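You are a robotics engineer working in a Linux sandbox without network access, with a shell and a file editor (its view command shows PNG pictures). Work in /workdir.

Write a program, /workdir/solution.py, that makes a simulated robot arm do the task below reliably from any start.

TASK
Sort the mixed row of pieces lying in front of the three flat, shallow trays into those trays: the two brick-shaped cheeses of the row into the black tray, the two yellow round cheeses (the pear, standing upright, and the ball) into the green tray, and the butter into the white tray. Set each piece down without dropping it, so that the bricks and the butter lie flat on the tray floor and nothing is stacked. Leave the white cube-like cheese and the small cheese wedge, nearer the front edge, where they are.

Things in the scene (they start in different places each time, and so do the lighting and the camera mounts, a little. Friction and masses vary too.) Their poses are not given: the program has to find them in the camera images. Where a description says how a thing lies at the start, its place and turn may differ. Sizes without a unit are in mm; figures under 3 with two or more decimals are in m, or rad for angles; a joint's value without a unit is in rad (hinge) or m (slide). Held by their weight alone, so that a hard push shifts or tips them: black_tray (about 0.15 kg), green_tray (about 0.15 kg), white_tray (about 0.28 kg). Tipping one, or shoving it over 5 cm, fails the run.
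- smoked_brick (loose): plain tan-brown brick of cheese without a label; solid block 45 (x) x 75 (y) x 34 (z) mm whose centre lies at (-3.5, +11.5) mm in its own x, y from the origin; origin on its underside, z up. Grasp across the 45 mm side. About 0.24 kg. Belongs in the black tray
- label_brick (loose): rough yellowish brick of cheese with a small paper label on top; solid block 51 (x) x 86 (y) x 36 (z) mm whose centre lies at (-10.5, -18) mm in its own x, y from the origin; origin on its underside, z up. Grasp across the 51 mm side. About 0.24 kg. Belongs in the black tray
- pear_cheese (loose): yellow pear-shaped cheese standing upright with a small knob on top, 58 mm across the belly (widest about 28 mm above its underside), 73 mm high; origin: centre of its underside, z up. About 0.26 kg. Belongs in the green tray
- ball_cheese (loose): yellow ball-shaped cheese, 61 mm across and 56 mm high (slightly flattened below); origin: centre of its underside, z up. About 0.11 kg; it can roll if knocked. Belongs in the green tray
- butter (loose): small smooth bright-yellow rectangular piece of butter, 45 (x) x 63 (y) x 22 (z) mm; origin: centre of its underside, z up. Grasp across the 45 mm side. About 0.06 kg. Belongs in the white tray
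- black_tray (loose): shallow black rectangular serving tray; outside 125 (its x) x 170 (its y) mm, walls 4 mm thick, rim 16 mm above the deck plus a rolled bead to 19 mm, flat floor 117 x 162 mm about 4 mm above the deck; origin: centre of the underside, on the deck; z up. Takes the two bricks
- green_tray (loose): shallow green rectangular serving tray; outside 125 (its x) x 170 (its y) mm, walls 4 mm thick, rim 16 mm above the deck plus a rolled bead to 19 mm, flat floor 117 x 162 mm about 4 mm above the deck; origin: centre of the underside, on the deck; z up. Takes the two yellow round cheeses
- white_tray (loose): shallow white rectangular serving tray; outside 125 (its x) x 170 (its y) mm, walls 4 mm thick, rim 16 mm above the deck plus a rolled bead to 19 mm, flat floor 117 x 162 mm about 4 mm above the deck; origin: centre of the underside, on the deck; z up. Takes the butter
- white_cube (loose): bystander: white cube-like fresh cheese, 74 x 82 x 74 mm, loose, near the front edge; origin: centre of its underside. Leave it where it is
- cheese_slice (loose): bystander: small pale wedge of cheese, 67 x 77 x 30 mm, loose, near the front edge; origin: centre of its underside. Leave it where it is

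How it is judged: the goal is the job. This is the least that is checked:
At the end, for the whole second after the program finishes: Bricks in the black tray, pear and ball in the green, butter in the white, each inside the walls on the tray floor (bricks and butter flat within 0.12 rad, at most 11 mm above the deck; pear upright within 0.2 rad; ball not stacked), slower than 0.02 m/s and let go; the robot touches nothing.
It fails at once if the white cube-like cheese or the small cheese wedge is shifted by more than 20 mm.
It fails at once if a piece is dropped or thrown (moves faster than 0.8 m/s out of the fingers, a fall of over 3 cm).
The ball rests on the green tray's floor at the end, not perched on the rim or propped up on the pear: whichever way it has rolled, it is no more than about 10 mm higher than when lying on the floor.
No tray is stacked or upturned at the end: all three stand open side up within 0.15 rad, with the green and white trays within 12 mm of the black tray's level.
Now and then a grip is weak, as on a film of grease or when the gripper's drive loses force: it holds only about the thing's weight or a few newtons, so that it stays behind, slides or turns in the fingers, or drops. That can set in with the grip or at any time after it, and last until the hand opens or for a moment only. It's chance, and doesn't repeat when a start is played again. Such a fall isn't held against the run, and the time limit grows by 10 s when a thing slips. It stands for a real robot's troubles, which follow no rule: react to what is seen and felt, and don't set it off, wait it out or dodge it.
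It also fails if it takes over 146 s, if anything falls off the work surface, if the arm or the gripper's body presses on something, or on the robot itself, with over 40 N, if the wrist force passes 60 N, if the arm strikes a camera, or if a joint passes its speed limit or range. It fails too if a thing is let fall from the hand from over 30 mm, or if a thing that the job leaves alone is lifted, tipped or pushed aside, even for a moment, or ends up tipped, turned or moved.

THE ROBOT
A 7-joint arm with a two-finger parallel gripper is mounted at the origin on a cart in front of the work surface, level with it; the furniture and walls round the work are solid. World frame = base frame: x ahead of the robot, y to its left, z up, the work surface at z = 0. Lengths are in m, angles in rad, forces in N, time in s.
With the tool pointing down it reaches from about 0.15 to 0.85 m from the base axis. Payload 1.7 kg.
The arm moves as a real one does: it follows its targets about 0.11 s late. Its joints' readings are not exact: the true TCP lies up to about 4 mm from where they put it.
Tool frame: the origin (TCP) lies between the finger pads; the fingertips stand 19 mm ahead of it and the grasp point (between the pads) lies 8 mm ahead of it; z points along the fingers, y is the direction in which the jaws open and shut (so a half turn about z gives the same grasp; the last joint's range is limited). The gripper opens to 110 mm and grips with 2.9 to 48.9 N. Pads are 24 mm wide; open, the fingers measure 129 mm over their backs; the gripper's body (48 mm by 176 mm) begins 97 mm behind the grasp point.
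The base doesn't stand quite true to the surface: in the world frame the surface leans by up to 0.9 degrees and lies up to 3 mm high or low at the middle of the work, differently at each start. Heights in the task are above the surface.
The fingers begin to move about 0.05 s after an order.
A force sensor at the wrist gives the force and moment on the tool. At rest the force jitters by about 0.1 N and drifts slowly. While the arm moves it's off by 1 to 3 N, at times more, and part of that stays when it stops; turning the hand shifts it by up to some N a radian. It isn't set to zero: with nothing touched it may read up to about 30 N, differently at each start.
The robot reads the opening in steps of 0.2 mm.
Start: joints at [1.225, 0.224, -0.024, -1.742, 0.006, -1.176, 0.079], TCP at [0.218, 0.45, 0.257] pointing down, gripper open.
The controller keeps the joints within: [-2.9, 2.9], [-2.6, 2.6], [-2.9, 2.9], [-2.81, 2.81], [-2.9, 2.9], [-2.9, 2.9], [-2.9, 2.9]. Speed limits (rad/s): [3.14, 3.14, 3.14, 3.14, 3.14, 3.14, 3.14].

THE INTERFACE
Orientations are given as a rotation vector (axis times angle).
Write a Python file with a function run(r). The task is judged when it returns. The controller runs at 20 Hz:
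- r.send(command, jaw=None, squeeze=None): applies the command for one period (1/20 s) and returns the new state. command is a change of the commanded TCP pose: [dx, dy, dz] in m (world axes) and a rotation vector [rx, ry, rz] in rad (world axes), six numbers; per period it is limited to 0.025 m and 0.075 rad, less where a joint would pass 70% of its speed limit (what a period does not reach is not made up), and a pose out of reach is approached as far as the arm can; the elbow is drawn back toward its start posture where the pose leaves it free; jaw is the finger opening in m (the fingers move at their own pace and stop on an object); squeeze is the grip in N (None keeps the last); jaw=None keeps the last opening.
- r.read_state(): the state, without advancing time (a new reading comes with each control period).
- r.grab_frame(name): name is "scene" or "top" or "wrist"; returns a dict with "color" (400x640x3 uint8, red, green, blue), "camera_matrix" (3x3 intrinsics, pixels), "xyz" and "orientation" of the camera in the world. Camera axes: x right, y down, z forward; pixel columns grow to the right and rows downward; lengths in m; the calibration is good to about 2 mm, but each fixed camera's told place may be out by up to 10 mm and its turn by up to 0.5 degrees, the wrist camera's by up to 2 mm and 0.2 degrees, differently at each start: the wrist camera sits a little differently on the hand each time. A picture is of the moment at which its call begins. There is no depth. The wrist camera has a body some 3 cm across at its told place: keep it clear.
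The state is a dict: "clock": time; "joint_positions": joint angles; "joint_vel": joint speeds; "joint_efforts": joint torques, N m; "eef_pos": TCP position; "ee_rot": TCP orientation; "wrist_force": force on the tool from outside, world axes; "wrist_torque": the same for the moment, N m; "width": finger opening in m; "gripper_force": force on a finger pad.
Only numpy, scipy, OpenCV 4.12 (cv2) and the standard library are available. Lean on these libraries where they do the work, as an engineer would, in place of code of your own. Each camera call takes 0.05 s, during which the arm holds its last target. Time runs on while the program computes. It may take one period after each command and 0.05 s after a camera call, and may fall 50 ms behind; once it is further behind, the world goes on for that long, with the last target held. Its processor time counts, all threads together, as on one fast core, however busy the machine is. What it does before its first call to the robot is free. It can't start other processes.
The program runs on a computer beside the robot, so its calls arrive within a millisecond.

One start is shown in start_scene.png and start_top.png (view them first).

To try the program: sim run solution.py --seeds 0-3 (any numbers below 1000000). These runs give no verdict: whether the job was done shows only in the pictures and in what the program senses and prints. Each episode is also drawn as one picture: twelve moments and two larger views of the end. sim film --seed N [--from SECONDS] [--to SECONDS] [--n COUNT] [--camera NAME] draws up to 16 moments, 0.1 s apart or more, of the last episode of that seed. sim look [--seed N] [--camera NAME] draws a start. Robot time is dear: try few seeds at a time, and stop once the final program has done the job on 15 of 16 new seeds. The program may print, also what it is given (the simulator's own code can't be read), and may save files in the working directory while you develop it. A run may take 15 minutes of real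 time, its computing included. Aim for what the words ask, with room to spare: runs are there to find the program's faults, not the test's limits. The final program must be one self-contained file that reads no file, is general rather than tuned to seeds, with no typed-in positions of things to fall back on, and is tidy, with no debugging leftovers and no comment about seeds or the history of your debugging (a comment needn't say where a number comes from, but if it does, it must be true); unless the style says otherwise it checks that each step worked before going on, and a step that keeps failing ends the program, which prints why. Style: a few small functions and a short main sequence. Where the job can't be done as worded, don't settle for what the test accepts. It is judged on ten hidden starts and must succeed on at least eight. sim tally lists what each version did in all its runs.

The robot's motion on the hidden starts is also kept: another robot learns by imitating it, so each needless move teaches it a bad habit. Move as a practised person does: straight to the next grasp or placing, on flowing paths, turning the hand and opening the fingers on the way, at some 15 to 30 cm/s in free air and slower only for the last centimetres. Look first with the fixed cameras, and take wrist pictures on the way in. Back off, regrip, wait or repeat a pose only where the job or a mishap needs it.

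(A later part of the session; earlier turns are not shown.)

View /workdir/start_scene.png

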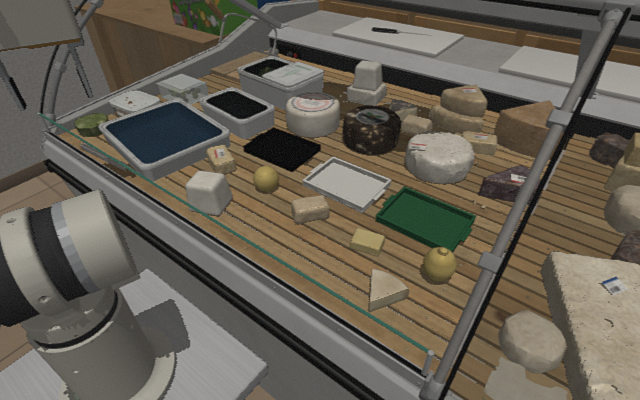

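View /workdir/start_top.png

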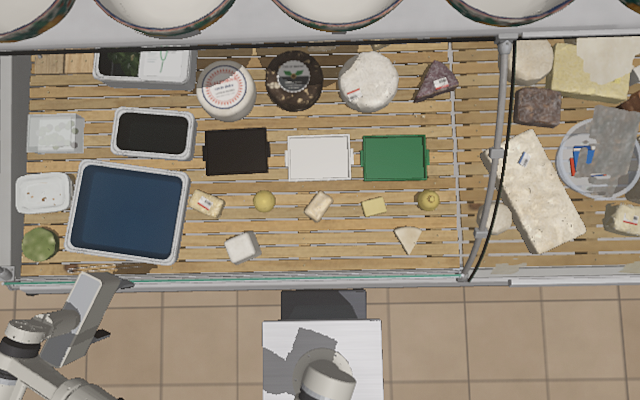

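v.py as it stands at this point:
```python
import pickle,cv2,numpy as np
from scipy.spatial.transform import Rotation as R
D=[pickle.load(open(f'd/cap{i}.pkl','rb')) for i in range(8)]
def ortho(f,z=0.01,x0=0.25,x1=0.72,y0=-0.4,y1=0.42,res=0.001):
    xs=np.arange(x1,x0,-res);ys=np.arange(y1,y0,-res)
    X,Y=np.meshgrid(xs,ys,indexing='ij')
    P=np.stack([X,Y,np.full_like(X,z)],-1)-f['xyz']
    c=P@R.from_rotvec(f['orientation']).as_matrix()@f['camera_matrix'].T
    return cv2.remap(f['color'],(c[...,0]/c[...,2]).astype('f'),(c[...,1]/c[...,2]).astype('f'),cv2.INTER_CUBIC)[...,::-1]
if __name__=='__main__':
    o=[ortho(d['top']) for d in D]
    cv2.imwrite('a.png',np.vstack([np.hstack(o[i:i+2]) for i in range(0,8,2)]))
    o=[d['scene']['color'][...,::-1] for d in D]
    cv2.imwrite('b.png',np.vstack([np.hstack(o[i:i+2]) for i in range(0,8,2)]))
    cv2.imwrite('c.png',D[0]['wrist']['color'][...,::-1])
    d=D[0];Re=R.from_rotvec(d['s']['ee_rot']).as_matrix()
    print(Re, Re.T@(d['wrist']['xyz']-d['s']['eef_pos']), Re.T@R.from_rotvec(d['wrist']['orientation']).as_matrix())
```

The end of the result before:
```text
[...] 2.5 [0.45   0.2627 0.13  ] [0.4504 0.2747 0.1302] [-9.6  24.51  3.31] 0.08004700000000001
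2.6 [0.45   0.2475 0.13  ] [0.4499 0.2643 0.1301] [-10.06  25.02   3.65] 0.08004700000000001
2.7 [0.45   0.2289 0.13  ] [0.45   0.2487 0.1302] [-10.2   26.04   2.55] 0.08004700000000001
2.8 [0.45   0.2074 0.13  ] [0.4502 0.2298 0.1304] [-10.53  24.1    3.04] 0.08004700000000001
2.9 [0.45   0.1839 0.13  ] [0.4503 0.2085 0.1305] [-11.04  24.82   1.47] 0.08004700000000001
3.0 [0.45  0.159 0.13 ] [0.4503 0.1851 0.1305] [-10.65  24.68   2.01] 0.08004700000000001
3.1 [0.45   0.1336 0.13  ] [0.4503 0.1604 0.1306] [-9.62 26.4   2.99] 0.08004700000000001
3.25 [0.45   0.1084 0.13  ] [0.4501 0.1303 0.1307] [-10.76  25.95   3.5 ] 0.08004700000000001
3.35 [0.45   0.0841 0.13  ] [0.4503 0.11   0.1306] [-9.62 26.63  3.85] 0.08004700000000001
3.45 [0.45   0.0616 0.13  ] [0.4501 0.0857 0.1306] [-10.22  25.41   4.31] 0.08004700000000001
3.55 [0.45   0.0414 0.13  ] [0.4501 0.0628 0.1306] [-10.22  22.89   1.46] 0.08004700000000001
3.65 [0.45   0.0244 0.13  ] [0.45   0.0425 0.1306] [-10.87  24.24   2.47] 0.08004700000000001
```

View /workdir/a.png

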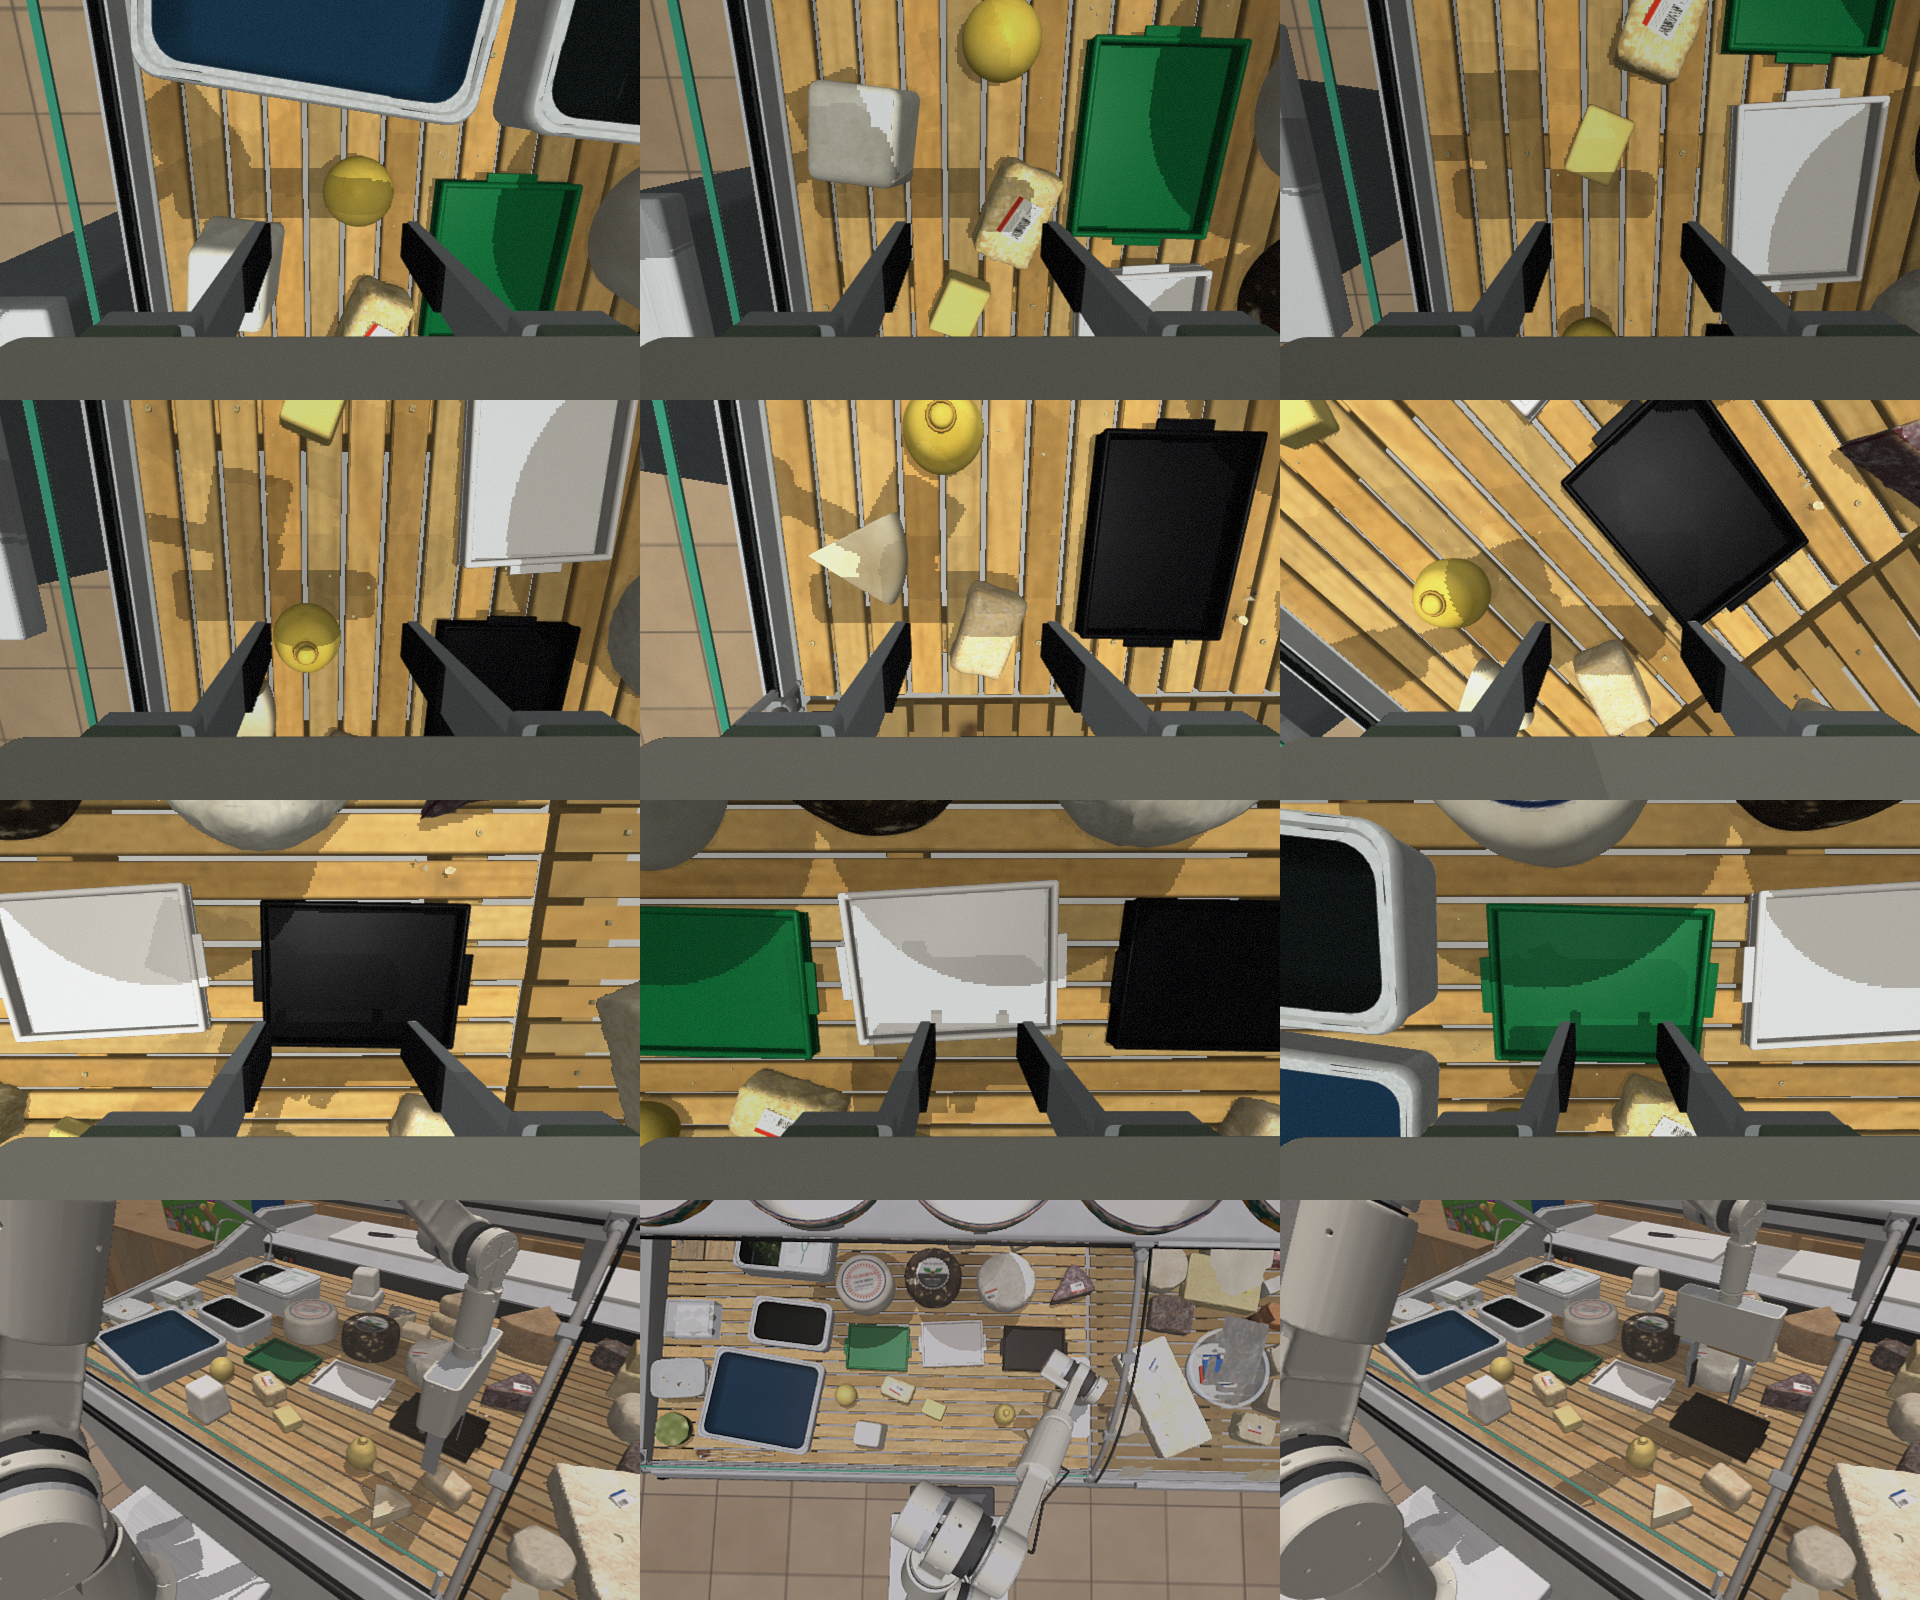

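```bash
cd /workdir; time (for s in $(seq 100 139); do echo $s; done | xargs -P4 -I{} sim look --seed {} --camera top | tail -2); ls pics | head -5; python3 -c "
import cv2,glob,numpy as np
f=sorted(glob.glob('pics/*1[0-3][0-9]*'));print(len(f),cv2.imread(f[0]).shape)
o=[cv2.imread(k)[105:295,160:490] for k in f]
cv2.imwrite('a.png',cv2.resize(np.vstack([np.hstack(o[i:i+5]) for i in range(0,40,5)]),None,fx=1.2,fy=1.2))"
```

View /workdir/a.png

```text
picture: /workdir/pics/look_39.png
picture: /workdir/pics/look_40.png
film_9_6.png
look_1.png
look_10.png
look_11.png
look_12.png

real	2m7.978s
user	0m1.524s
sys	0m0.995s
Traceback (most recent call last):
  File "<string>", line 3, in <module>
    f=sorted(glob.glob('pics/*1[0-3][0-9]*'));print(len(f),cv2.imread(f[0]).shape)
                                                                      ~^^^
IndexError: list index out of range
```

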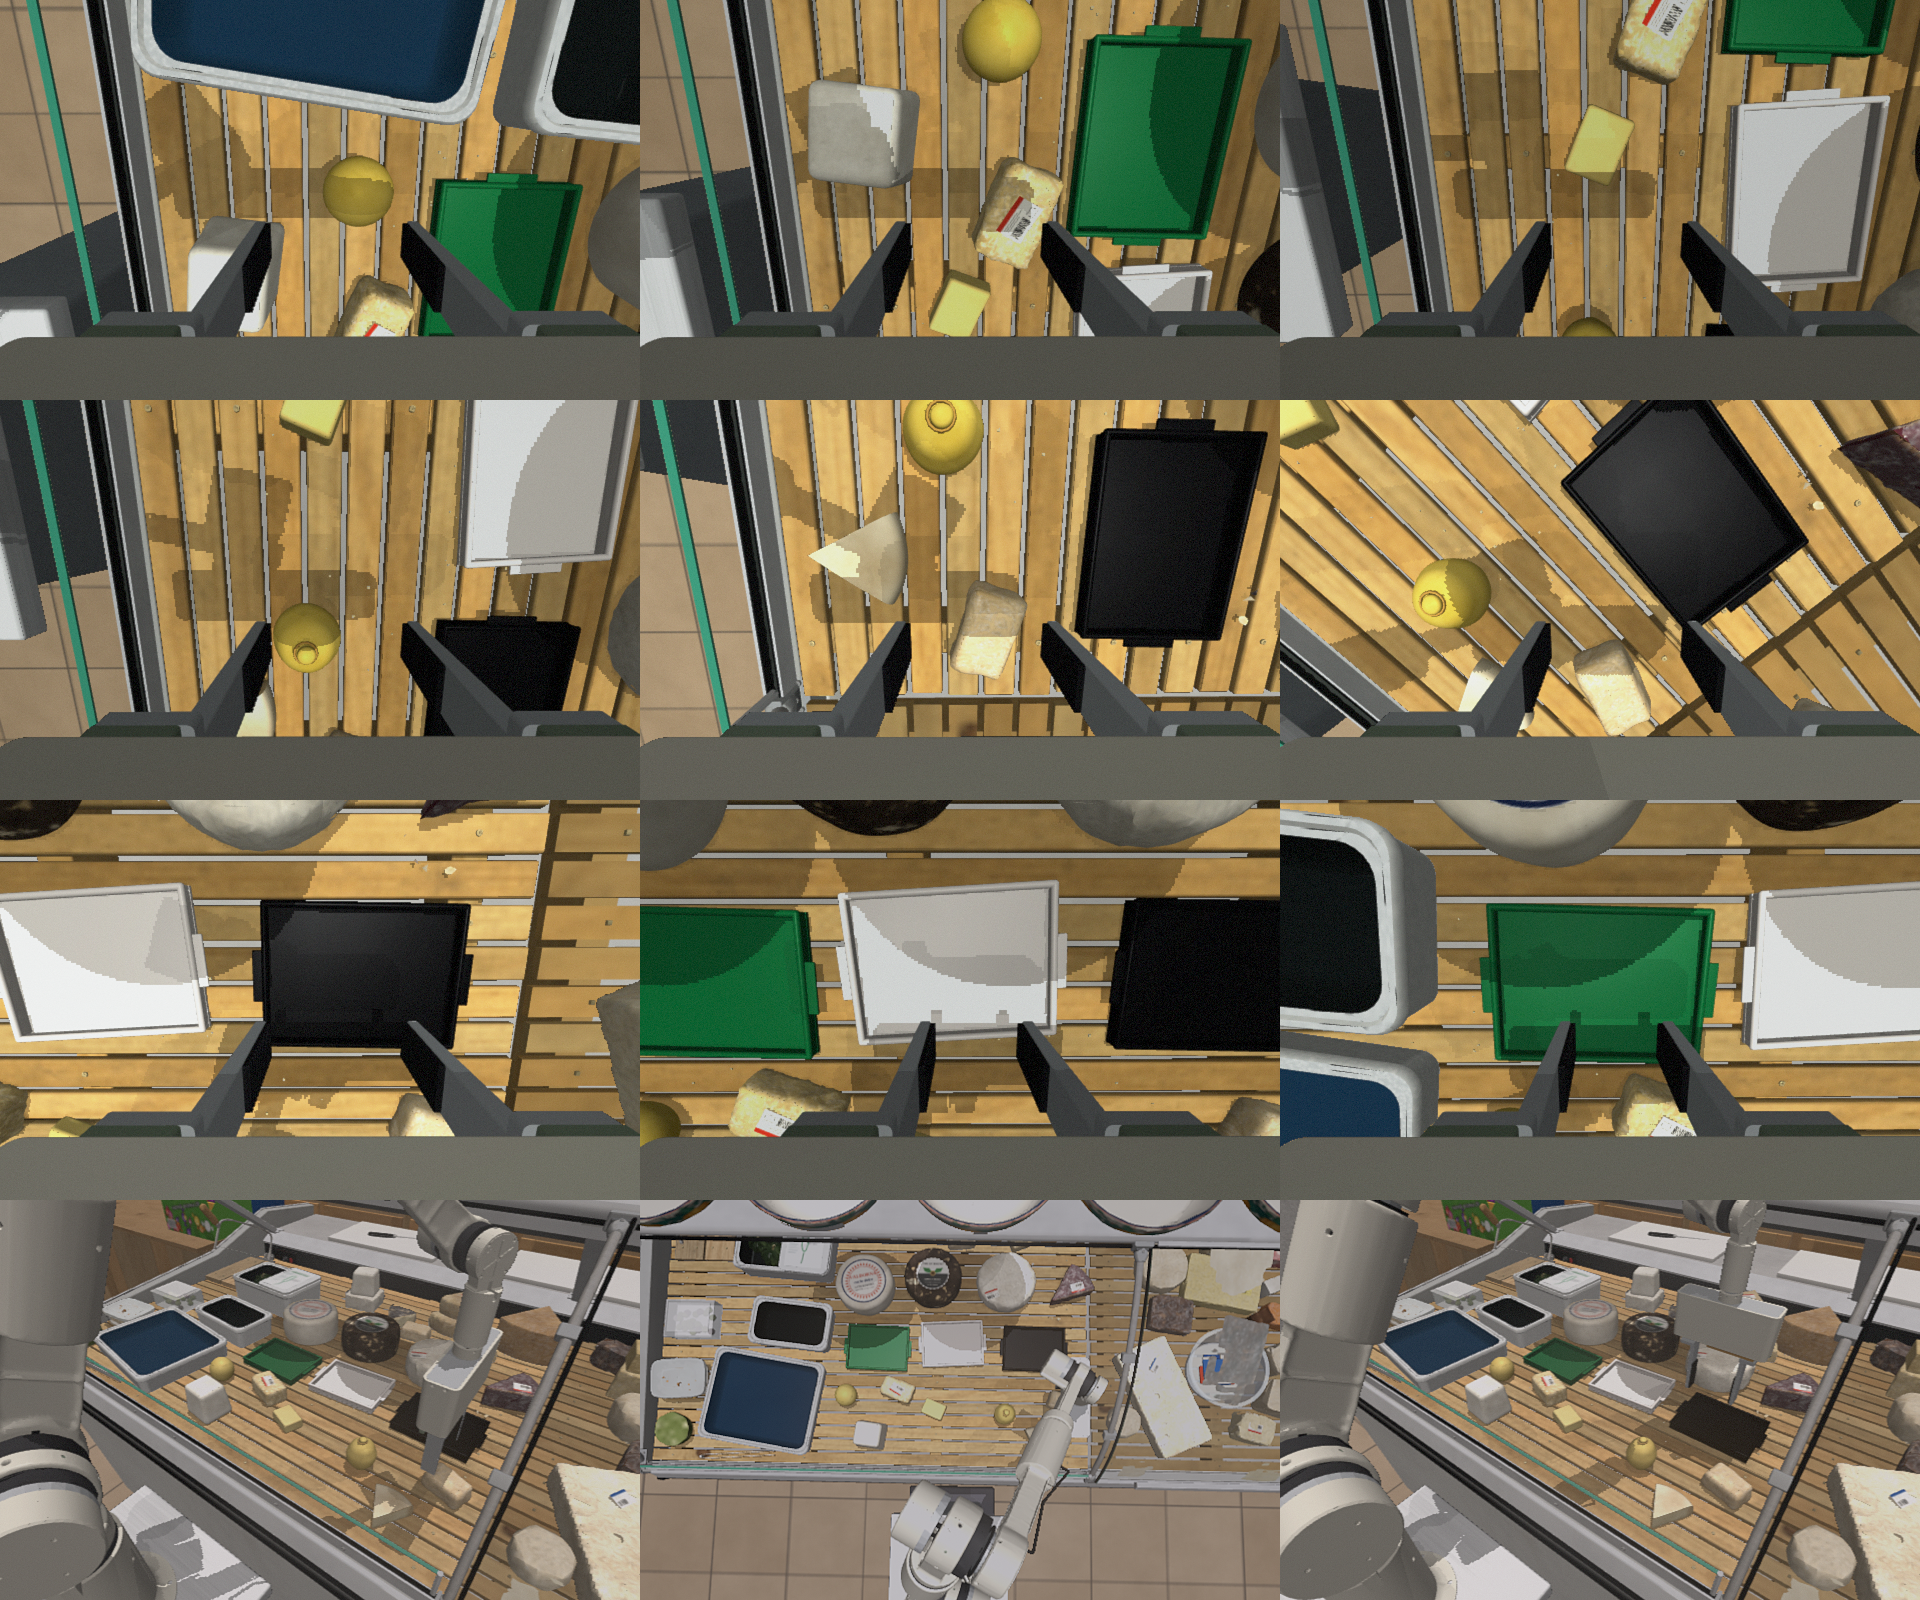

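```bash
cd /workdir; python3 -c "
import cv2,glob,numpy as np
f=[f'pics/look_{i}.png' for i in range(1,41)];print(len(f),cv2.imread(f[0]).shape)
o=[cv2.imread(k)[105:295,160:490] for k in f]
cv2.imwrite('a.png',cv2.resize(np.vstack([np.hstack(o[i:i+5]) for i in range(0,40,5)]),None,fx=1.2,fy=1.2))"
```

View /workdir/a.png

```text
40 (400, 640, 3)
```

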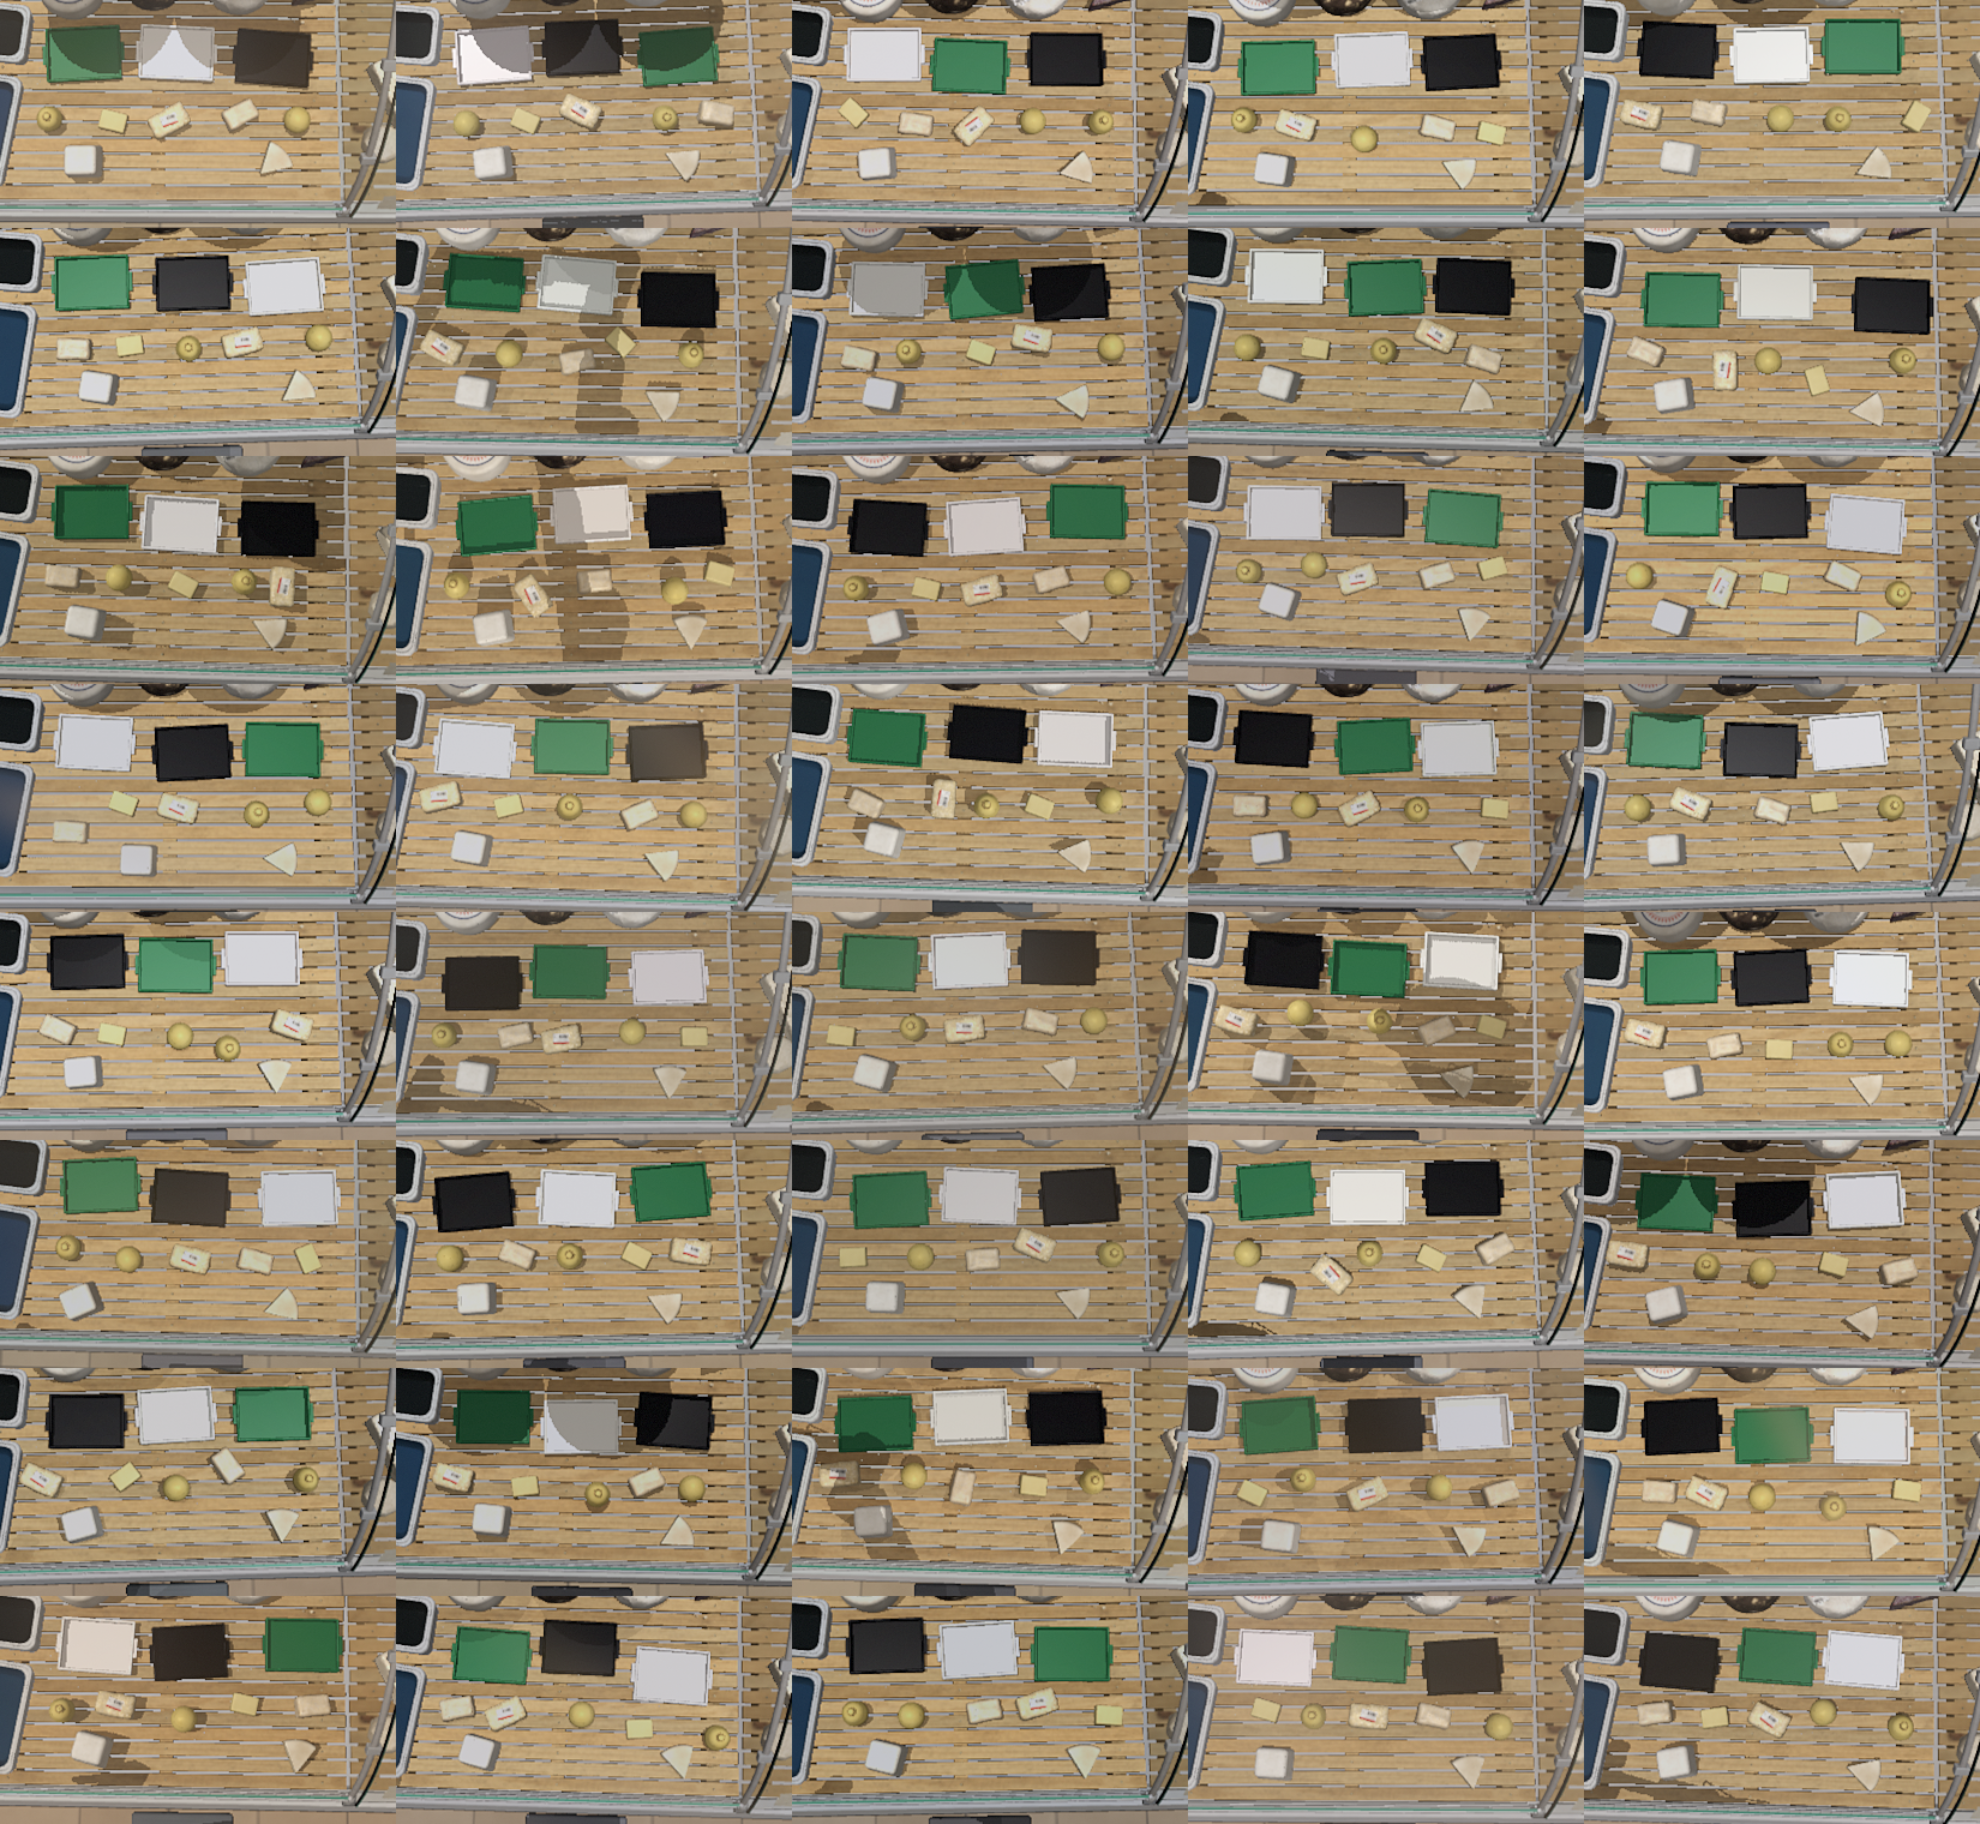

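```bash
cd /workdir; cat > reg.py <<'E'
from v import *
ref=D[0]['top'];K=ref['camera_matrix'];Rr=R.from_rotvec(ref['orientation']).as_matrix()
sift=cv2.SIFT_create();m=np.zeros((400,640),'u1');m[50:290]=1
k0,d0=sift.detectAndCompute(ref['color'],m);out=[d['top'] for d in D]
for i in range(1,41):
    im=np.ascontiguousarray(cv2.imread(f'pics/look_{i}.png')[...,::-1]);k,d=sift.detectAndCompute(im,None)
    M=[a for a,b in cv2.BFMatcher().knnMatch(d0,d,k=2) if a.distance<.75*b.distance]
    p0=np.array([k0[a.queryIdx].pt for a in M]);p=np.array([k[a.trainIdx].pt for a in M])
    v=np.c_[p0,np.ones(len(p0))]@np.linalg.inv(K).T@Rr.T;P=ref['xyz']+v*((0.05-ref['xyz'][2])/v[:,2:])
    ok,rv,tv,inl=cv2.solvePnPRansac(P,p,K,None,reprojectionError=2)
    Rw=R.from_rotvec(rv.ravel()).inv();out.append(dict(color=im,camera_matrix=K,xyz=-Rw.apply(tv.ravel()),orientation=Rw.as_rotvec()))
pickle.dump(out,open('d/tops.pkl','wb'));print(np.array([o['xyz'] for o in out]).std(0))
d=pickle.load(open('d/sw0.pkl','rb'));rows=[]
for j in (1,2,5,6):
    o=d['fr'][j][0]['color'][:340].astype('f')+4
    L=np.log(o);u=L[...,0]-L[...,1];v=L[...,1]-L[...,2]
    print(np.median(u[100:300,200:400]),np.median(v[100:300,200:400]))
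    rows.append(np.hstack([o[...,::-1]-4,*[cv2.cvtColor(np.clip(k,0,255),cv2.COLOR_GRAY2BGR) for k in (40+u*700,20+v*220)]]).astype('u1'))
cv2.imwrite('a.png',np.vstack(rows))
E
python3 reg.py
```

View /workdir/a.png

```text
[0.03382163 0.0114571  0.01483149]
0.18232155 0.50368905
0.1718502 0.4700036
0.18232155 0.47593832
0.17840767 0.47445822
```

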